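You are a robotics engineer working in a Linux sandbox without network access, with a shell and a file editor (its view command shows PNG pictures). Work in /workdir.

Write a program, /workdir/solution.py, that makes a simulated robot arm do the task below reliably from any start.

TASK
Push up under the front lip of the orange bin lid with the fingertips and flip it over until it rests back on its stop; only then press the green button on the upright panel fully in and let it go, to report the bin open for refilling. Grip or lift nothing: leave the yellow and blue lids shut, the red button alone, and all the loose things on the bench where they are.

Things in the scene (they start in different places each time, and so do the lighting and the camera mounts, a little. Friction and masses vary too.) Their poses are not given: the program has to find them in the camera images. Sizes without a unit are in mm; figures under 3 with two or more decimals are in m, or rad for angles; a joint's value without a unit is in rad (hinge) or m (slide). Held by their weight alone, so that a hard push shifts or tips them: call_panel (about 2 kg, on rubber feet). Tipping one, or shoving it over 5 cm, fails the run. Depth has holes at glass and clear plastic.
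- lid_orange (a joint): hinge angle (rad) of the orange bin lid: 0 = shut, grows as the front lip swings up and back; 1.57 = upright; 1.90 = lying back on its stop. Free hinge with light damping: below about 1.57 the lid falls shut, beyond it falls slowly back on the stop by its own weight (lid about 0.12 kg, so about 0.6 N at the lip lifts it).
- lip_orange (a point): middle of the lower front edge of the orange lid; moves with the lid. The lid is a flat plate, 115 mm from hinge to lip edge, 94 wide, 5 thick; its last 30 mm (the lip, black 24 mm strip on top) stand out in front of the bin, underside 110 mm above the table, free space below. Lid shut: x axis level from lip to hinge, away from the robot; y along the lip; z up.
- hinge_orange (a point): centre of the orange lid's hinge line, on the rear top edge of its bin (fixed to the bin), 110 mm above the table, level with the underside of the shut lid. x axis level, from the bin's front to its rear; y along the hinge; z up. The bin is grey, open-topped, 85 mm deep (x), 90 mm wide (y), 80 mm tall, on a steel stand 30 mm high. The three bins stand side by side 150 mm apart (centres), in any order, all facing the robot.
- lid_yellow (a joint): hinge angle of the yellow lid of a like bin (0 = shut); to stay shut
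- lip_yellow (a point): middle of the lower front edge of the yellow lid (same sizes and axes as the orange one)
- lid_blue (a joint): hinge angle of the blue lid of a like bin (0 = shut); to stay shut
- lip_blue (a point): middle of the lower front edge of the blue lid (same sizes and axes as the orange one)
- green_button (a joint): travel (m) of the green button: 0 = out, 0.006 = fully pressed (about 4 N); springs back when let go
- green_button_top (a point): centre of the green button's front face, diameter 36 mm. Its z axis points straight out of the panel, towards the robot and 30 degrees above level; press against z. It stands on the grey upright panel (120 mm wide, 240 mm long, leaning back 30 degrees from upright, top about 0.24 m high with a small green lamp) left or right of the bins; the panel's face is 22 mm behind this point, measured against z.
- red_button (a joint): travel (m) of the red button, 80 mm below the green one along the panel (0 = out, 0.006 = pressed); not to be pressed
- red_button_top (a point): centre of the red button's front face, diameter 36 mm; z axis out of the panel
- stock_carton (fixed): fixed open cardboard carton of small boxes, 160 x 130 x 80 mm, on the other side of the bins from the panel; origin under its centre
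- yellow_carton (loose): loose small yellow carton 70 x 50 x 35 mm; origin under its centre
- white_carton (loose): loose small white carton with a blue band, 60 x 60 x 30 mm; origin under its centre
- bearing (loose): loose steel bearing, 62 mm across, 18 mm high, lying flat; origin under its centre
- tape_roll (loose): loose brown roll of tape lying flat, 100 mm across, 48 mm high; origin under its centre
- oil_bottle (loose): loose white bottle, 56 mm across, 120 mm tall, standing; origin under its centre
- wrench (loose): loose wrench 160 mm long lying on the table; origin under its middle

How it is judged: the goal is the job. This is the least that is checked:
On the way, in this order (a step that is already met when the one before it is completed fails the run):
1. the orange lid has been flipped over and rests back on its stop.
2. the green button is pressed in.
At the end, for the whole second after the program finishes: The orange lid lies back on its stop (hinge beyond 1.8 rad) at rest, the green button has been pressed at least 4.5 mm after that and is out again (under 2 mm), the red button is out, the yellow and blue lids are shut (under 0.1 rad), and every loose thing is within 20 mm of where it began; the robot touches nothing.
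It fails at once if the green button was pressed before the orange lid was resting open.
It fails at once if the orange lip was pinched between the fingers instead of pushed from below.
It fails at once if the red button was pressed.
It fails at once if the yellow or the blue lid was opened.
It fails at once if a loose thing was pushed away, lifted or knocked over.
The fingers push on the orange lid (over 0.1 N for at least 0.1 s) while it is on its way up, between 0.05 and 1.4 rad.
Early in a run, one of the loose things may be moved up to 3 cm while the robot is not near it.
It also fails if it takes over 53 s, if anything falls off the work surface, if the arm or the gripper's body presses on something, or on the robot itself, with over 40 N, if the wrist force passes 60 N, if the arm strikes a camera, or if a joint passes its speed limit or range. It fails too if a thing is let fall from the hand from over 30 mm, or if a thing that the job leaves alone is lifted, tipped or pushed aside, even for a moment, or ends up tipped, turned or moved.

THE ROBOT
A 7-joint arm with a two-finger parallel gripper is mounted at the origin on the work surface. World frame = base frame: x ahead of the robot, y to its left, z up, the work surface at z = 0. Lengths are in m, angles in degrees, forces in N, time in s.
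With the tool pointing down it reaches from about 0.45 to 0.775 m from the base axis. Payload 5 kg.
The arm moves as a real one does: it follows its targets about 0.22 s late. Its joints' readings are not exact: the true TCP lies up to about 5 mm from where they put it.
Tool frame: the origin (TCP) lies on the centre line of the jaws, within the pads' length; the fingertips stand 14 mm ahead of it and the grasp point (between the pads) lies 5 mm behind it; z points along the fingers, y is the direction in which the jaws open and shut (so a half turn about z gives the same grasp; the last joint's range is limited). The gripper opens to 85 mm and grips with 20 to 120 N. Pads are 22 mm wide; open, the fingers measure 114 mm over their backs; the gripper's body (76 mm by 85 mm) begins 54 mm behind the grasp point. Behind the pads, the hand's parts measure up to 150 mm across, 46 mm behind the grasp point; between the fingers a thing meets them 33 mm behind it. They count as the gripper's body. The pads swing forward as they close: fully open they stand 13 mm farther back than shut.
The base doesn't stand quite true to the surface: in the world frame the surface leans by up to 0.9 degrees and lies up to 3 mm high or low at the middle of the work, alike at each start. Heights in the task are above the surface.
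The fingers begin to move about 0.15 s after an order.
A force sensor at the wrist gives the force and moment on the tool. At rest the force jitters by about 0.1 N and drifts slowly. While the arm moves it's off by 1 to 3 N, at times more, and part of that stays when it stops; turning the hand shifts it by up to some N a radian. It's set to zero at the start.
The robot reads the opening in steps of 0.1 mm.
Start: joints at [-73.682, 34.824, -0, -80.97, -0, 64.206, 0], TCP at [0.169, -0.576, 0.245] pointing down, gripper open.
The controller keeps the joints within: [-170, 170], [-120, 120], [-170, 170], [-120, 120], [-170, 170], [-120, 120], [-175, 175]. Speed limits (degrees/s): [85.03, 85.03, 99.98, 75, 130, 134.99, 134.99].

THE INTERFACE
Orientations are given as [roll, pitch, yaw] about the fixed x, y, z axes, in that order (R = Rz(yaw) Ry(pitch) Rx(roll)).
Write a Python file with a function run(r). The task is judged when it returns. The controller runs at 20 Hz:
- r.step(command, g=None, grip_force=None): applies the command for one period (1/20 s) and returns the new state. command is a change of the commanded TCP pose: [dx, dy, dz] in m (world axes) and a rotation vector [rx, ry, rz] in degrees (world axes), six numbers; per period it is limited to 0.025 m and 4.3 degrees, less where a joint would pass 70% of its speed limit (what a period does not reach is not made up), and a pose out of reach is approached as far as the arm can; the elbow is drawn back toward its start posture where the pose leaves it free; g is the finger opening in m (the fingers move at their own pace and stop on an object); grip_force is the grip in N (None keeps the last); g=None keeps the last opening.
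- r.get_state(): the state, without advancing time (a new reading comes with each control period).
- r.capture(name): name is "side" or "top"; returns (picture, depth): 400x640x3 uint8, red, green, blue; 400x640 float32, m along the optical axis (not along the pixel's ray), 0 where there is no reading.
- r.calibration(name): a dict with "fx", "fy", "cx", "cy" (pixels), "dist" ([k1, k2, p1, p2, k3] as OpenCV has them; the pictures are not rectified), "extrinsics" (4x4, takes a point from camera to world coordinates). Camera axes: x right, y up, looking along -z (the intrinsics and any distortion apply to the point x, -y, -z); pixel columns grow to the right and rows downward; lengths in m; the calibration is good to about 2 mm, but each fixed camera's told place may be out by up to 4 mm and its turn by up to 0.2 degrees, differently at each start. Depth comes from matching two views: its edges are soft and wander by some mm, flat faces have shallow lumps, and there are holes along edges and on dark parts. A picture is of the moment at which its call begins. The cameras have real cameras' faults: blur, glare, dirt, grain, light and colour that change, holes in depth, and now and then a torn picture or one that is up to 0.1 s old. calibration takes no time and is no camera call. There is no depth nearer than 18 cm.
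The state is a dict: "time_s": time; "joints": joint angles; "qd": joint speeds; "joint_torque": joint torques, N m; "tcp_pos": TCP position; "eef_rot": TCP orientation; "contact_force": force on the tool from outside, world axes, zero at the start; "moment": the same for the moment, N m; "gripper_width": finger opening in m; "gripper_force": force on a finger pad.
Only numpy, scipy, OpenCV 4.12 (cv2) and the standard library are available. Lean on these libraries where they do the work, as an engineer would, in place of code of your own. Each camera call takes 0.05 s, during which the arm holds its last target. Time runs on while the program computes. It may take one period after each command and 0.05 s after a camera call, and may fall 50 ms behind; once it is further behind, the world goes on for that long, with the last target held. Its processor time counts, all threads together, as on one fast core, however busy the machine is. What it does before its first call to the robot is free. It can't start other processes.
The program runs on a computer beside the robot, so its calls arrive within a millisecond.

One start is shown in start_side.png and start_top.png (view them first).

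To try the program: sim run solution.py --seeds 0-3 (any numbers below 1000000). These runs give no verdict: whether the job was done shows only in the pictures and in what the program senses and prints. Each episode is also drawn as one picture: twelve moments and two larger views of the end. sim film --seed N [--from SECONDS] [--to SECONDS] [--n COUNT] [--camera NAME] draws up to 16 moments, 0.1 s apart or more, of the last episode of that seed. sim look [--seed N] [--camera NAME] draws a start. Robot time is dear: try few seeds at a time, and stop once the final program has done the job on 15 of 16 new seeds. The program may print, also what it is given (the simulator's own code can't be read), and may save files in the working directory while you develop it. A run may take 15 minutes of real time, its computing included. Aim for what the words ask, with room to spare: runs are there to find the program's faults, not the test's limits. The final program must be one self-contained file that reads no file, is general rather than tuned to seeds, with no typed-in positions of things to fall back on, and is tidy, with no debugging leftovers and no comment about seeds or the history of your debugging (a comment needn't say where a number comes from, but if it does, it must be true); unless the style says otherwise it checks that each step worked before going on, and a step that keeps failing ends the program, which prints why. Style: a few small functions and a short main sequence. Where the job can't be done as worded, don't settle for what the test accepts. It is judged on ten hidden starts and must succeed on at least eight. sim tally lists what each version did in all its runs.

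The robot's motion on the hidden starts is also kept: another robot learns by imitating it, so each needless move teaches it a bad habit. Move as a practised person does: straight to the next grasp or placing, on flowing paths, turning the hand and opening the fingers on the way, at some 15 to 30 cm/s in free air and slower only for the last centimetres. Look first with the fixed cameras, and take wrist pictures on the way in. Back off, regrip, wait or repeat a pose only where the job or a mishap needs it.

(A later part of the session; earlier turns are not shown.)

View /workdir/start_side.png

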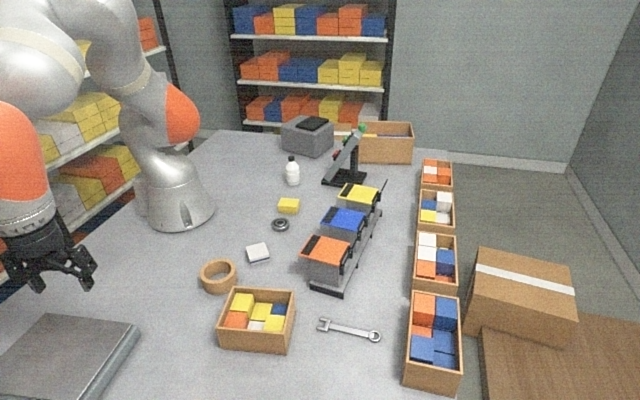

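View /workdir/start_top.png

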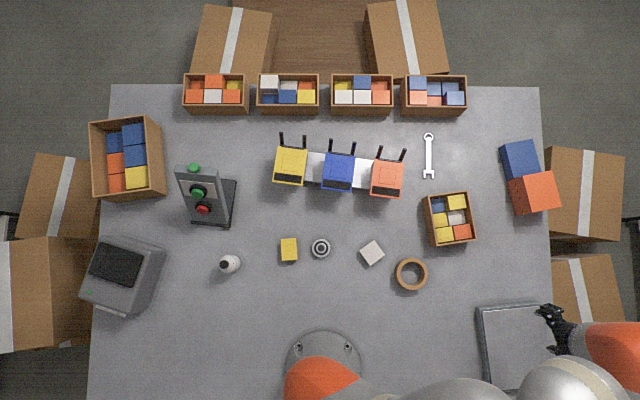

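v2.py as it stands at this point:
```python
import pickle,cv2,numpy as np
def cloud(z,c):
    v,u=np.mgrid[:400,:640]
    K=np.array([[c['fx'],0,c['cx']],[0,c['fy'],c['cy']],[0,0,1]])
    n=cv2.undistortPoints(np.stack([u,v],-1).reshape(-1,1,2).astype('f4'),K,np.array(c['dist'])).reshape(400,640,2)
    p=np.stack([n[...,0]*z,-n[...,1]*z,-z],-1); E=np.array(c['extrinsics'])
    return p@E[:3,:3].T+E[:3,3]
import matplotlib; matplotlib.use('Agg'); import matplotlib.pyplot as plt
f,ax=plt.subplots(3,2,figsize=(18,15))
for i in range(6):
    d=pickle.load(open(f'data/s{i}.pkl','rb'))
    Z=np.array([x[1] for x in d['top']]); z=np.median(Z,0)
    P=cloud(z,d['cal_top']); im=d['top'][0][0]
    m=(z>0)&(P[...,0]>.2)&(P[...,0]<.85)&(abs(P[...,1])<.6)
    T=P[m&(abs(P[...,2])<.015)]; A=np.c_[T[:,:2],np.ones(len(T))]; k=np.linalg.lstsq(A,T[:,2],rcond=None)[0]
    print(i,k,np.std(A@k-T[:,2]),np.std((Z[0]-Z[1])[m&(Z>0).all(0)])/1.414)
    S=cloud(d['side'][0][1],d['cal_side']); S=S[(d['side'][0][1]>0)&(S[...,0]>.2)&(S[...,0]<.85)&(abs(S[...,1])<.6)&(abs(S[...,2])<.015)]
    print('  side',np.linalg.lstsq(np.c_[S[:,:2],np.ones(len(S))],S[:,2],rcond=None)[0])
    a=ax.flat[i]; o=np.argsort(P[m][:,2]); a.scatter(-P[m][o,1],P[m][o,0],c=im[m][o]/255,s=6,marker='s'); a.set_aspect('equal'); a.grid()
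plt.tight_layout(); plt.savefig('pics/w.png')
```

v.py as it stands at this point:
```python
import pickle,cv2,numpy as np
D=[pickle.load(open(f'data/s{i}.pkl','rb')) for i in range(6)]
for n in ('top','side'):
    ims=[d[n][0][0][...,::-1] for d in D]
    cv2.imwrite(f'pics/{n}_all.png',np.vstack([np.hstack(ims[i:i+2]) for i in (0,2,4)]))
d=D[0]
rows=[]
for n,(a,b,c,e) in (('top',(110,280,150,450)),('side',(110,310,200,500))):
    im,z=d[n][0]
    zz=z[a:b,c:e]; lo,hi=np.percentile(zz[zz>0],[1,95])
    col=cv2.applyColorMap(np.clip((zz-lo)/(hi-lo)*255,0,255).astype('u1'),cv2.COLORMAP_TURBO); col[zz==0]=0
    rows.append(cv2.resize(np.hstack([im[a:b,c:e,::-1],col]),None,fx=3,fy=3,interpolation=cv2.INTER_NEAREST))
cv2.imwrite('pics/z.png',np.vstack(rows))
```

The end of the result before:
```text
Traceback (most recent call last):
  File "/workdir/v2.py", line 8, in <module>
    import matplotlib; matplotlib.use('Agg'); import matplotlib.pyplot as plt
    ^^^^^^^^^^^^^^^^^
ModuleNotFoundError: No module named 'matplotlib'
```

```bash
cd /workdir; python3 - <<'E'
s=open('v2.py').read()
s=s.replace("import matplotlib; matplotlib.use('Agg'); import matplotlib.pyplot as plt\nf,ax=plt.subplots(3,2,figsize=(18,15))","out=[]")
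s=s[:s.index("    a=ax.flat")]+'''    I=np.zeros((480,900,3),'u1'); o=np.argsort(P[m][:,2])
    for p,c in zip(P[m][o],im[m][o]): cv2.circle(I,(int(450-p[1]*750),int((.85-p[0])*750)),2,c[::-1].tolist(),-1)
    for x in np.arange(.3,.81,.1): cv2.line(I,(0,int((.85-x)*750)),(900,int((.85-x)*750)),(255,255,0)); cv2.putText(I,f'{x:.1f}',(0,int((.85-x)*750)),0,.5,(0,255,255))
    for y in np.arange(-.5,.51,.1): cv2.line(I,(int(450-y*750),0),(int(450-y*750),480),(255,255,0)); cv2.putText(I,f'{y:.1f}',(int(450-y*750),475),0,.5,(0,255,255))
    out.append(I)
cv2.imwrite('pics/w.png',np.vstack([np.hstack(out[i:i+2]) for i in (0,2,4)]))
'''
open('v2.py','w').write(s)
E
python3 v2.py
```

View /workdir/pics/w.png

```text
0 [ 0.00380669 -0.01017255 -0.0031742 ] 0.003197258755096766 0.0035395322
  side [-0.00042147 -0.00934457  0.00261453]
1 [ 0.00281749 -0.00799813 -0.0049252 ] 0.0036106755727013627 0.0037269695
  side [ 0.00037268 -0.01065403 -0.00251208]
2 [ 0.00599986 -0.01195454 -0.00358093] 0.0029881241265178296 0.0036413881
  side [ 0.00506415 -0.0099105  -0.00089496]
3 [ 0.00292606 -0.0135929  -0.00212694] 0.0032435123405652375 0.0036373432
  side [ 0.00207976 -0.01344404 -0.00176698]
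4 [ 0.00232708 -0.01196956 -0.00260178] 0.0033733180948207126 0.0037344808
  side [ 0.00018304 -0.00933472  0.0009788 ]
5 [ 0.00323471 -0.0113195  -0.00280451] 0.0030877629728916817 0.0036087371
  side [ 0.00384028 -0.00953286 -0.00037895]
```

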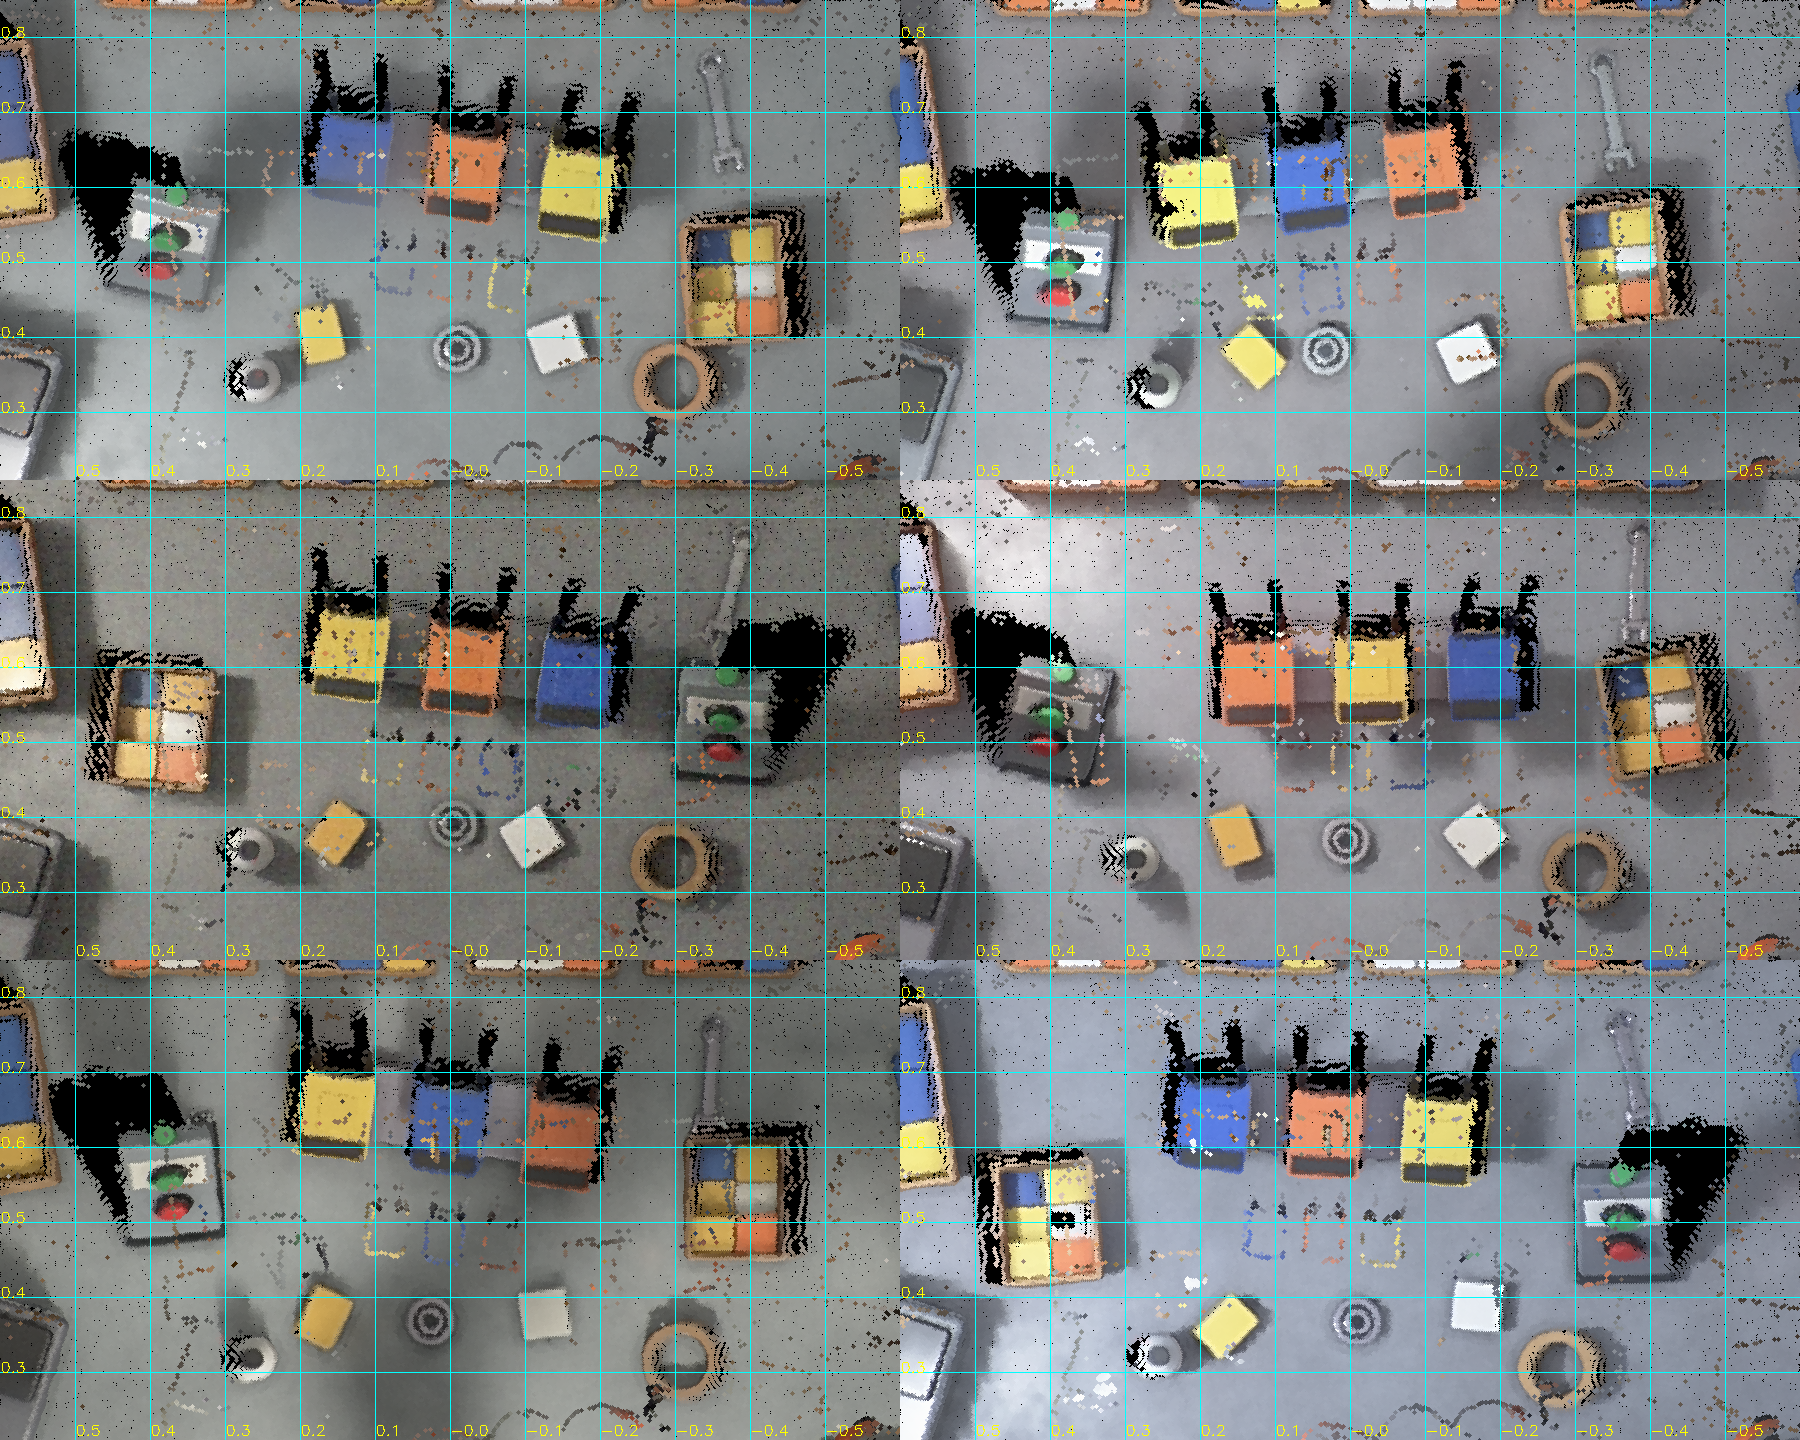

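```bash
cd /workdir; cat > v3.py <<'E'
import pickle,cv2,numpy as np
C=[(186,198),(192,210),(449,199),(194,186),(203,188),(453,201)]
L=[(328,172),(356,172),(328,180),(291,178),(376,178),(311,170)]
r1=[];r2=[];r3=[]
S=[(348,150),(335,150),(278,272),(352,150),(360,155),(270,280)]
for i in range(6):
    d=pickle.load(open(f'data/s{i}.pkl','rb'))
    im=np.median([x[0] for x in d['top']],0).astype('u1')[...,::-1]
    sd=np.median([x[0] for x in d['side']],0).astype('u1')[...,::-1]
    for r,(u,v),I in((r1,C[i],im),(r2,L[i],im),(r3,S[i],sd)):
        r.append(cv2.resize(I[v-30:v+30,u-25:u+25],None,fx=6,fy=6,interpolation=cv2.INTER_CUBIC))
cv2.imwrite('pics/z.png',np.vstack([np.hstack(r) for r in (r1,r2,r3)]))
E
python3 v3.py
cat > geo.py <<'E'
import numpy as np,cv2
from itertools import product
def box(xh,poly):
    poly=np.array(poly,float); im=np.zeros((260,200),'u1'); cv2.fillPoly(im,[(poly+[100,0]).astype(int)],1)
    s,y=np.nonzero(im); y=y-100; k=(s%2==0)&(y%2==0); s,y=s[k],y[k]
    p=np.vstack([np.c_[np.full(len(s),x),y,-s] for x in np.linspace(-xh,xh,9)]); return np.vstack([p,p*[1,-1,1]])
body=box(38,[(0,80),(42,80),(42,170),(0,170)]); body=body[(body[:,0]/38)**4+(body[:,1]/42)**4<1.2]
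parts=[(body,(90,90,90)),(box(10,[(20,55),(30,47),(64,85),(38,115),(25,105),(48,86)]),(255,0,0)),(box(19.5,[(0,39),(13,39),(19,104),(7,104)]),(0,0,255)),
(box(13.5,[(6,25),(14,25),(31,50),(25,57),(1,48)]),(0,200,255)),(box(11,[(0,0),(8,0),(14,12),(14,37),(0,37)]),(0,255,0))]
rows=[]
for phi,az in((25,0),(55,25),(55,50),(65,45),(70,45)):
  row=[]
  for roll in (-1,0,20,45,90):
    p,a=np.radians([phi,az]); d=np.array([np.sin(p)*np.cos(a),np.sin(p)*np.sin(a),-np.cos(p)])
    y=np.cross([0,0,1],d); y/=np.linalg.norm(y); x=np.cross(y,d)
    if roll==-1: x=np.cross([0,1,0],d); x/=np.linalg.norm(x); y=np.cross(d,x)
    else:
        r=np.radians(roll); up=x*np.sign(x[2]); y=y*np.cos(r)-up*np.sin(r); x=np.cross(y,d)
    R=np.c_[x,y,d]; I=np.zeros((300,340,3),'u1')
    for P,c in parts:
        W=P@R.T
        for m,cc in (((W[:,1]<-113),(255,0,255)),((W[:,1]>-72),c)):
            for w in W[m]: cv2.circle(I,(int(260+w[0]*2.5),int(240-w[2]*2.5)),2,cc,-1)
    for k in range(-100,100,10): cv2.line(I,(int(260+k*2.5),0),(int(260+k*2.5),300),(60,60,60)); cv2.line(I,(0,int(240+k*2.5)),(340,int(240+k*2.5)),(60,60,60))
    cv2.circle(I,(260,240),3,(255,255,255),-1)
    cv2.putText(I,f'{phi} {az} {roll}',(200,20),0,.6,(255,255,255)); row.append(I)
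  rows.append(np.hstack(row))
cv2.imwrite('pics/g.png',np.vstack(rows))
E
python3 geo.py; sim look --seed 0 --camera foo
```

View /workdir/pics/z.png

View /workdir/pics/g.png

```text
refused: cameras: side, top
```

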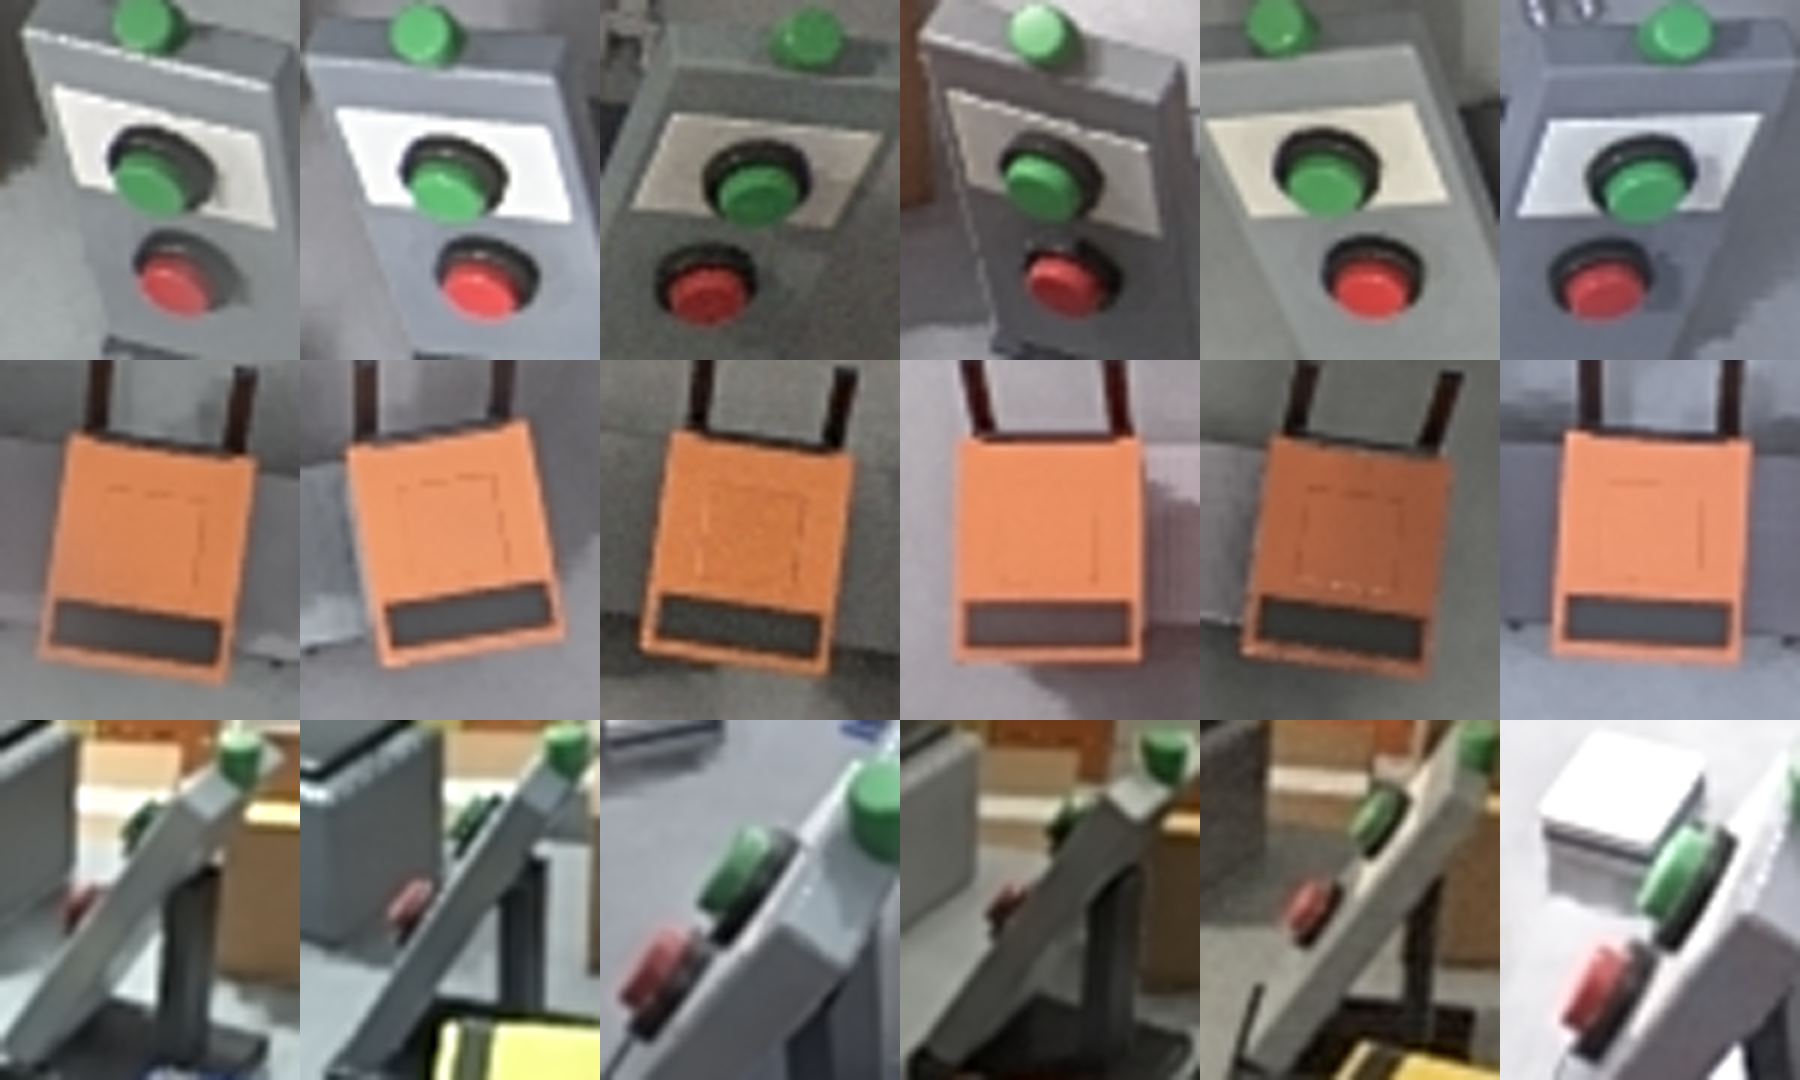

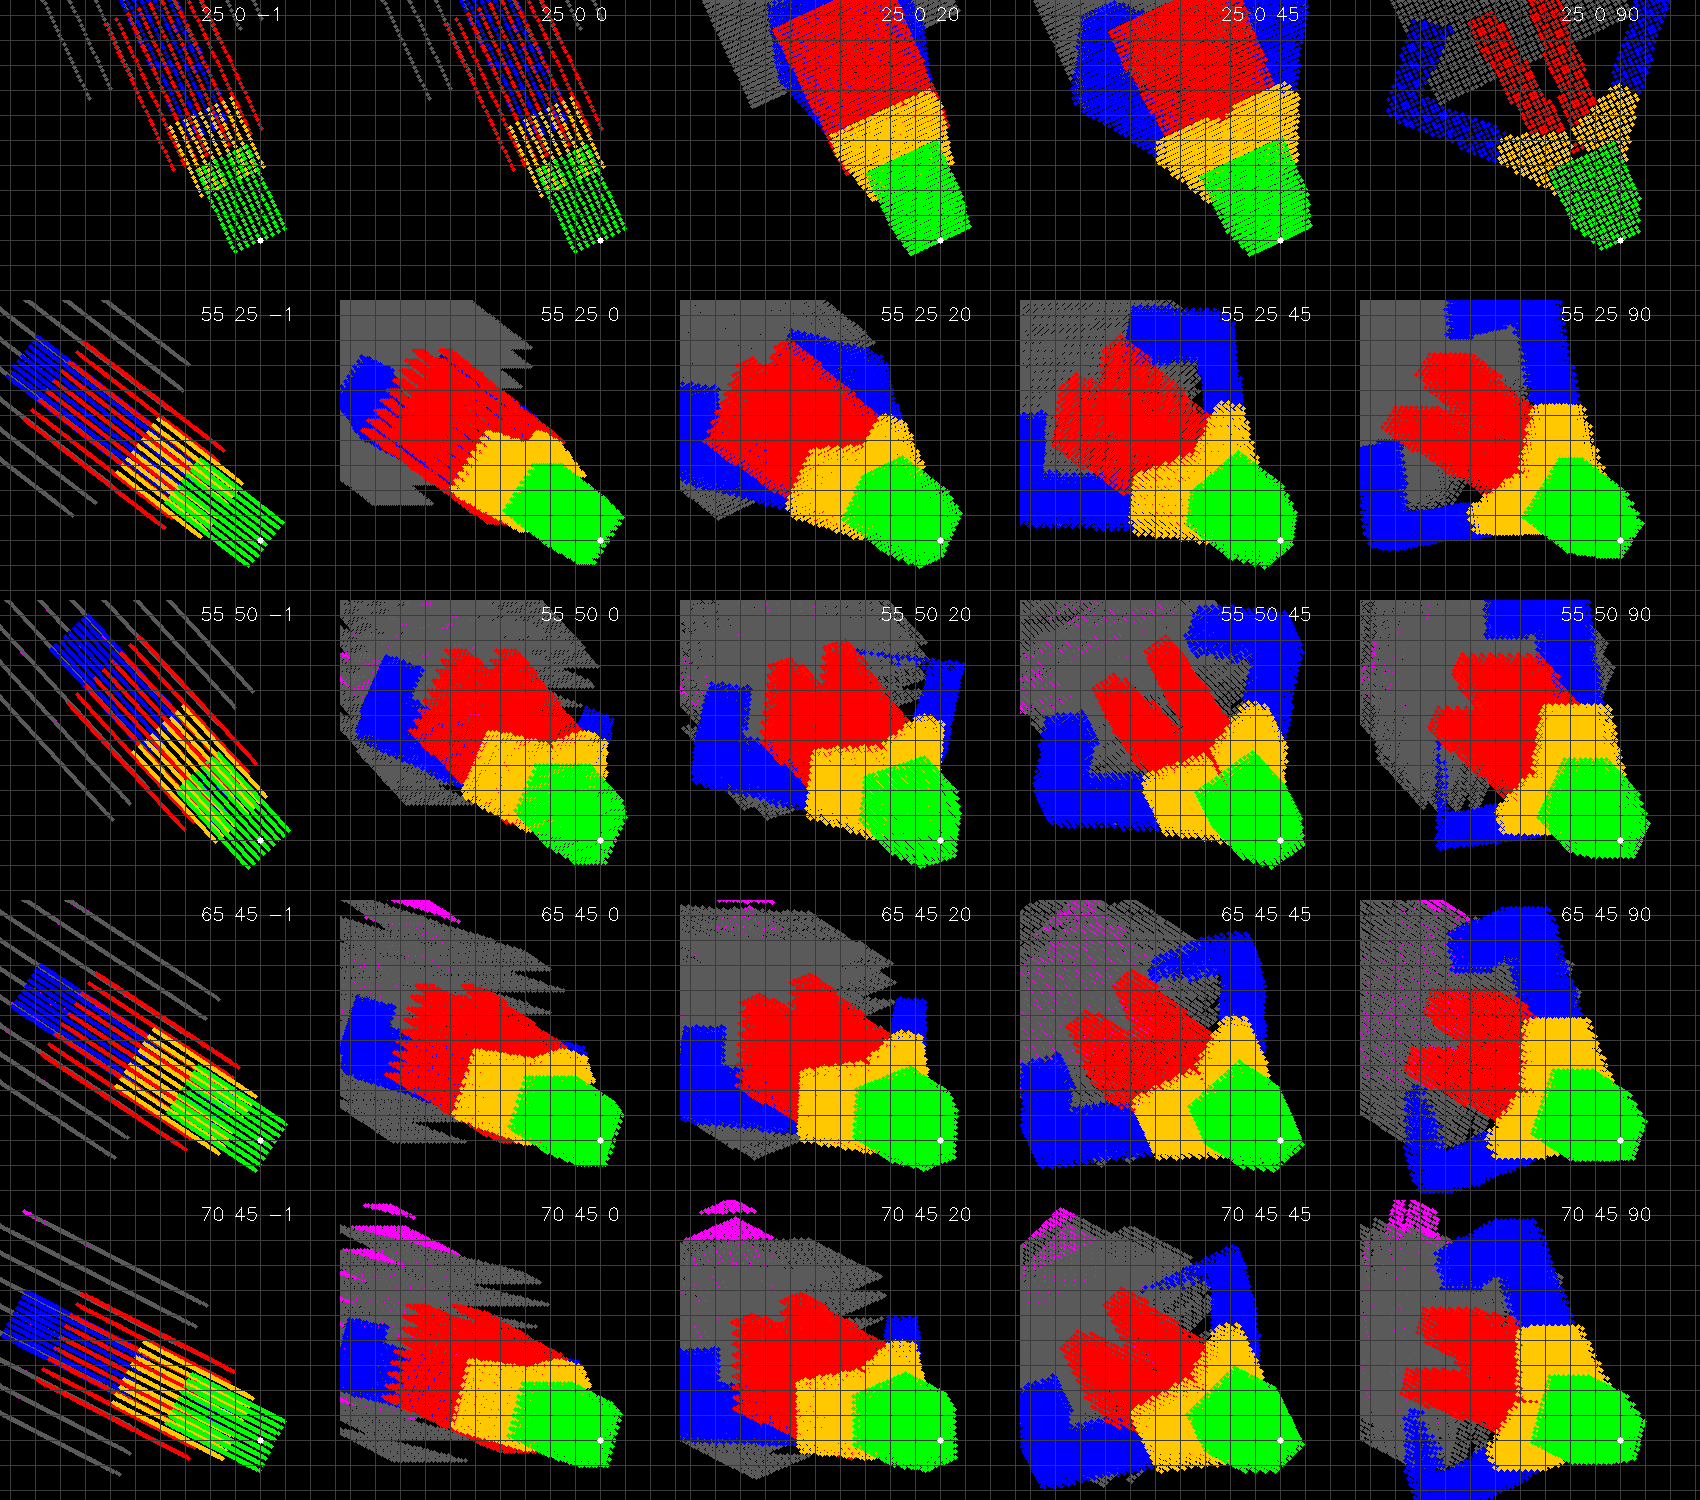

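```bash
cd /workdir; cat > solution.py <<'E'
"""Flip the orange bin lid open with the shut fingertips, then press the green call button."""
import cv2
import numpy as np
from scipy.interpolate import BSpline
from scipy.ndimage import uniform_filter1d
from scipy.spatial.transform import Rotation

# Arm (m, degrees, s). Poses in this program are those of the shut fingertips.
PERIOD = 0.05
SHOULDER, UPPER_ARM, FOREARM, WRIST_TO_TCP, TCP_TO_TIP = 0.36, 0.42, 0.40, 0.2854, 0.014
WRIST_TO_TIP = WRIST_TO_TCP + TCP_TO_TIP
JOINT_SPEED = 0.55 * np.array([85, 85, 75, 130, 135, 135])  # joints 1, 2, 4, 5, 6, 7
HAND_SPHERES = np.array([[0.11, 0.045], [0.15, 0.045], [0.19, 0.055], [0.25, 0.07], [0.30, 0.08]])
FREE_SPEED, LID_SPEED, NEAR_SPEED = 0.28, 0.14, 0.07
BUMP_FORCE = 15.0

# Scene (m, rad, N).
LID_LENGTH, LID_WIDTH, LID_THICK, HINGE_HEIGHT = 0.115, 0.094, 0.005, 0.110
RELEASE_ANGLE, RESTING_ANGLE = 1.75, 1.80
BUTTON_PROUD, BUTTON_SIDE, BUTTON_SPACING = 0.022, 0.012, 0.080
PRESS_FORCE, PRESS_GAP = 6.5, 0.014
LOOSE_DRIFT = 0.03
UP = np.array([0.0, 0.0, 1.0])
TRIES = 3


class Failure(Exception):
    """A step of the job did not work."""


def rot(axes, *degrees):
    """Rotation matrix for successive turns about the moving axes."""
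    return Rotation.from_euler(axes, np.squeeze(np.stack(degrees, -1)), degrees=True).as_matrix()


# ---------------------------------------------------------------- seeing

class Camera:
    """The top camera: pictures with a world point for each pixel."""

    def __init__(self, r):
        self.r = r
        c = r.calibration("top")
        self.K = np.array([[c["fx"], 0, c["cx"]], [0, c["fy"], c["cy"]], [0, 0, 1]])
        self.dist = np.asarray(c["dist"], float)
        pose = np.asarray(c["extrinsics"])
        self.R, self.origin = pose[:3, :3] * [1, -1, -1], pose[:3, 3]
        pixels = np.mgrid[:400, :640][::-1].reshape(2, -1).T.astype(np.float32)
        flat = cv2.undistortPoints(pixels[:, None], self.K, self.dist).reshape(400, 640, 2)
        self.rays = (np.dstack([flat, np.ones((400, 640))]) @ self.R.T).astype(np.float32)

    def look(self, frames=3):
        """Median picture and world points of a few frames; points are NaN without depth."""
        pictures, depths = zip(*(self.r.capture("top") for _ in range(frames)))
        depth = np.median(depths, axis=0)
        depth[depth == 0] = np.nan
        return np.median(pictures, axis=0).astype(np.float32), self.origin + self.rays * depth[..., None]

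    def sample(self, image, points):
        """The image's values at a grid of world points."""
        local = (points.reshape(-1, 3) - self.origin) @ self.R
        uv = cv2.projectPoints(local, np.zeros(3), np.zeros(3), self.K, self.dist)[0]
        return cv2.remap(image, uv.reshape(*points.shape[:2], 2).astype(np.float32), None, cv2.INTER_LINEAR)


def survey(camera):
    """Hue, colourfulness, world points and height over the bench (NaN out of reach) of each pixel."""
    picture, points = camera.look()
    reach = np.hypot(points[..., 0], points[..., 1])
    near = (reach > 0.25) & (reach < 0.8) & (points[..., 0] > 0.2)
    bench = near & (np.abs(points[..., 2]) < 0.015)
    plane = np.linalg.lstsq(np.c_[points[bench][:, :2], np.ones(bench.sum())], points[bench][:, 2], rcond=None)[0]
    height = np.where(near, points[..., 2] - points[..., :2] @ plane[:2] - plane[2], np.nan)
    grey = np.median(picture[bench], axis=0)
    balanced = cv2.GaussianBlur(picture * grey.mean() / grey, (3, 3), 0.6)
    hue, saturation, value = cv2.split(cv2.cvtColor(balanced, cv2.COLOR_RGB2HSV))
    return dict(hue=hue, chroma=saturation * value, warmth=balanced[..., 0] - balanced[..., 2],
                points=points, height=height, plane=plane)


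def blobs(mask, least):
    """The connected regions of a mask with at least this many pixels."""
    count, labels, stats, _ = cv2.connectedComponentsWithStats(mask.astype(np.uint8))
    return [labels == i for i in range(1, count) if stats[i, cv2.CC_STAT_AREA] >= least]


def hued(scene, hue, spread):
    return (np.abs((scene["hue"] - hue + 180) % 360 - 180) < spread) & (scene["chroma"] > 15)


def match_lid(camera, scene, centre):
    """Best fit (score, centre, yaw) of the lid's top, with its black strip, near this centre."""
    template = np.zeros((131, 110), np.float32)  # 1 mm cells, lip first, 8 mm of border
    template[8:-8, 8:-8] = 1
    template[12:36, 13:-13] = 0
    template = cv2.GaussianBlur(template, (0, 0), 2)
    cells = np.dstack([*np.mgrid[-110:111, -110:111] * 0.001, np.zeros((221, 221))])
    view = cv2.resize(camera.sample(scene["warmth"], centre + cells[::4, ::4]), (221, 221)) if False else camera.sample(scene["warmth"], centre + cells)
    fits = []
    for yaw in range(-30, 31):
        turned = cv2.warpAffine(view, cv2.getRotationMatrix2D((110, 110), -yaw, 1), (221, 221))
        _, score, _, (col, row) = cv2.minMaxLoc(cv2.matchTemplate(turned[20:-20, 35:-35], template, cv2.TM_CCOEFF_NORMED))
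        fits.append((score, yaw, (row + 20 + 65 - 110) * 0.001, (col + 35 + 54.5 - 110) * 0.001))
    score, yaw, x, y = max(fits)
    return score, centre + rot("Z", yaw) @ [x, y, 0], yaw


def find_hinge(camera, scene):
    """Centre of the shut orange lid's hinge and its frame (x to the rear, y along the hinge)."""
    top = HINGE_HEIGHT + LID_THICK
    fits = []
    for blob in blobs(hued(scene, 15, 19) & (np.abs(scene["height"] - top) < 0.015), 350):
        x, y = scene["points"][blob][:, :2].mean(axis=0)
        fits.append(match_lid(camera, scene, np.array([x, y, scene["plane"] @ [x, y, 1] + top])))
    score, centre, yaw = max(fits, key=lambda fit: fit[0], default=(0, None, None))
    print('lid', [round(f[0], 2) for f in fits], centre, yaw)
    if score < 0.7:
        raise Failure("the shut orange lid was not found")
    frame = rot("Z", yaw)
    return centre + frame @ [LID_LENGTH / 2, 0, -LID_THICK], frame


def fit_button(camera, scene, green, red):
    """Centre of the green button's face, and the frame whose x points level into the panel."""
    points = scene["points"]
    upper, lower = np.median(points[green], axis=0), np.median(points[red], axis=0)
    to_upper, to_lower = np.linalg.norm(points - upper, axis=2), np.linalg.norm(points - lower, axis=2)
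    face = points[(np.minimum(to_upper, to_lower) > 0.036) & (to_upper + to_lower < 0.14)]
    for tolerance in (0.02, 0.008, 0.005, 0.005):
        middle = face.mean(axis=0)
        normal = np.linalg.svd(face - middle, full_matrices=False)[2][2]
        face = face[np.abs((face - middle) @ normal) < tolerance]
    normal *= np.sign(normal[2])
    frame = rot("Z", np.degrees(np.arctan2(-normal[1], -normal[0])))
    print('  tilt', np.degrees(np.arcsin(normal[2])), len(face), 'yaw rg', np.degrees(np.arctan2(*(upper - lower)[1::-1])))
    normal = frame @ rot("Y", 30) @ [-1, 0, 0]
    # The green patch shows the cap's side as well as its face, so its middle is half-way down the cap.
    bright = green & (scene["chroma"] > 0.4 * np.median(scene["chroma"][green]))
    ray = camera.rays[bright].mean(axis=0)
    cap = middle + normal * (BUTTON_PROUD - BUTTON_SIDE / 2)
    return camera.origin + ray * ((cap - camera.origin) @ normal) / (ray @ normal) + normal * BUTTON_SIDE / 2, frame


def find_button(camera, scene):
    """The green button is the green patch that has the red one 80 mm down the panel from it."""
    raised = (scene["height"] > 0.05) & (scene["height"] < 0.22)
    drop = BUTTON_SPACING * np.cos(np.radians(30))
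    reds = blobs(hued(scene, 355, 16) & raised, 30)
    for green in blobs(hued(scene, 130, 40) & raised, 30):
        for red in reds:
            step = np.median(scene["points"][green], axis=0) - np.median(scene["points"][red], axis=0)
            if abs(np.linalg.norm(step) - BUTTON_SPACING) < 0.015 and abs(step[2] - drop) < 0.015:
                return fit_button(camera, scene, green, red)
    raise Failure("the green button was not found")
E
cat > t1.py <<'E'
import pickle,glob,time,numpy as np,solution as S,cv2
np.set_printoptions(precision=4,suppress=True)
class R:
    def __init__(s,d): s.d=d;s.i=0
    def calibration(s,n): return s.d['cal_'+n]
    def capture(s,n): s.i+=1; return s.d[n][s.i%len(s.d[n])]
if __name__=='__main__':
  for f in sorted(glob.glob('data/s*.pkl')):
    d=pickle.load(open(f,'rb')); t=time.process_time(); c=S.Camera(R(d)); sc=S.survey(c); t1=time.process_time()
    h,F=S.find_hinge(c,sc); t2=time.process_time(); b,B=S.find_button(c,sc)
    print(f,h,b,'h',b[2]-sc['plane']@[*b[:2],1],np.degrees(np.arctan2(B[1,0],B[0,0])),t1-t,t2-t1,time.process_time()-t2)
    # panel extents
    L=(sc['points']-b)@B; H=sc['height']; m=(abs(L[...,1])<.12)&(abs(L[...,0])<.16)
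    for lo,hi in((.012,.03),(.1,.13),(.2,.23),(.23,.3)):
        k=m&(H>lo)&(H<hi); print('     ',lo,np.percentile(L[k][:,0],[1,99]),np.percentile(L[k][:,1],[1,99]),H[k].max())
  S2=S.Camera(type('x',(),dict(calibration=lambda s,n:d['cal_side']))()); P=S2.origin+S2.rays*d['side'][0][1][...,None]
  rr=np.hypot(P[...,0]-.1686,P[...,1]+.5758)
  for z in np.arange(.22,.6,.02):
    k=(abs(P[...,2]-z)<.005)&(rr<.1)
    if k.sum()>5: print(round(z-.2313,3),np.percentile(rr[k],[20,50,95]))
E
python3 t1.py
```

```text
lid [0.96] [ 0.6118 -0.0183  0.1143] -8
  tilt 27.51213196979955 291 yaw rg -12.111655137645132
data/s0.pkl [ 0.6688 -0.0263  0.1093] [0.5228 0.3794 0.1858] h 0.19089604030241075 -13.749677947245914 0.134501792 0.15451501700000003 0.04171085200000002
      0.012 [-0.0743  0.1171] [-0.0691  0.094 ] 0.029955441027563826
      0.1 [-0.0427  0.0193] [-0.0619  0.0581] 0.12996978594359346
      0.2 [0.0154 0.0803] [-0.0608  0.0554] 0.22997453331460505
      0.23 [0.0494 0.0775] [-0.0592  0.0568] 0.25659931900674043
lid [0.96] [ 0.6186 -0.098   0.1125] 8
  tilt 28.562904504451737 286 yaw rg -5.507596061023434
data/s1.pkl [ 0.6756 -0.09    0.1075] [0.4883 0.3841 0.1808] h 0.18733360195545226 -6.51125461132997 0.1271186230000001 0.16383002599999985 0.038752968000000054
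      0.012 [-0.074   0.1298] [-0.1115  0.1051] 0.029913974880241872
      0.1 [-0.1498  0.1484] [-0.1153  0.1192] 0.12999952460751316
      0.2 [0.0116 0.0778] [-0.0618  0.056 ] 0.2299869475384764
      0.23 [0.0511 0.0802] [-0.0588  0.054 ] 0.25787842186780735
lid [0.96] [ 0.5938 -0.0157  0.1152] -7
  tilt 30.006814375314885 331 yaw rg -2.777161400947815
data/s2.pkl [ 0.6508 -0.0227  0.1102] [ 0.5227 -0.3638  0.1949] h 0.1909507642795447 -4.688279877862655 0.10962100200000013 0.15778124699999996 0.0362341719999999
      0.012 [-0.1569  0.1183] [-0.0972  0.0828] 0.029963232784828354
      0.1 [-0.0444  0.0155] [-0.0623  0.0582] 0.1299503956009173
      0.2 [0.006 0.078] [-0.061   0.0592] 0.22990121760355997
      0.23 [0.0458 0.0781] [-0.0529  0.0553] 0.25695563374026675
lid [0.96] [0.5775 0.122  0.113 ] 1
  tilt 30.682473066214538 286 yaw rg -12.062841278378384
data/s3.pkl [0.635 0.123 0.108] [0.5297 0.399  0.1854] h 0.1913643638490226 -15.42573857340753 0.10783693200000011 0.16632164799999982 0.051366588000000046
      0.012 [-0.1393  0.1117] [-0.1144  0.0839] 0.029954027865234725
      0.1 [-0.0453  0.0428] [-0.065   0.0593] 0.12999546366759682
      0.2 [0.0122 0.078 ] [-0.0598  0.06  ] 0.22998507711233268
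      0.23 [0.0481 0.077 ] [-0.0574  0.057 ] 0.2561135258271785
lid [0.95] [ 0.6003 -0.1448  0.1157] -7
  tilt 29.964193842786084 363 yaw rg 7.1594338656884915
data/s4.pkl [ 0.6573 -0.1519  0.1107] [0.5488 0.3737 0.1808] h 0.186566907791686 7.0143566142272835 0.09624661800000034 0.13289113799999974 0.03700721799999984
      0.012 [-0.0752  0.1053] [-0.0686  0.1   ] 0.02997678550489426
      0.1 [-0.0423  0.0216] [-0.061   0.0584] 0.1299888650166187
      0.2 [0.0147 0.0773] [-0.06    0.0579] 0.22981360175068938
      0.23 [0.0492 0.0783] [-0.0565  0.0536] 0.25501980413197595
lid [0.96] [0.6153 0.0331 0.1138] -4
  tilt 28.51072304653344 302 yaw rg 2.310373960592456
data/s5.pkl [0.6726 0.0291 0.1088] [ 0.4961 -0.3636  0.1911] h 0.18808203888516103 0.3591626485815635 0.10175243600000039 0.14922184299999985 0.04063293899999998
      0.012 [-0.1577  0.1302] [-0.0949  0.1067] 0.029841275260301763
      0.1 [-0.0443  0.0234] [-0.0619  0.0593] 0.1299004736984344
      0.2 [0.0119 0.0779] [-0.0562  0.0621] 0.22999929078130613
      0.23 [0.0479 0.0776] [-0.0492  0.0569] 0.2557003471724533
0.009 [0.0468 0.0492 0.0643]
0.029 [0.0425 0.0454 0.0565]
0.049 [0.0424 0.0441 0.0522]
0.069 [0.049  0.0631 0.074 ]
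0.089 [0.0237 0.0586 0.0728]
0.109 [0.024  0.0502 0.0693]
0.129 [0.0359 0.0374 0.04  ]
0.149 [0.0363 0.0375 0.0404]
0.169 [0.0359 0.0369 0.0384]
0.189 [0.0447 0.0461 0.0493]
0.209 [0.0504 0.0513 0.0532]
0.229 [0.0524 0.0535 0.0558]
0.249 [0.0566 0.0577 0.0602]
0.269 [0.0611 0.0623 0.0645]
0.289 [0.0645 0.0656 0.0681]
0.309 [0.0673 0.0684 0.0712]
0.329 [0.0677 0.0691 0.0726]
0.349 [0.0644 0.0656 0.0934]
```

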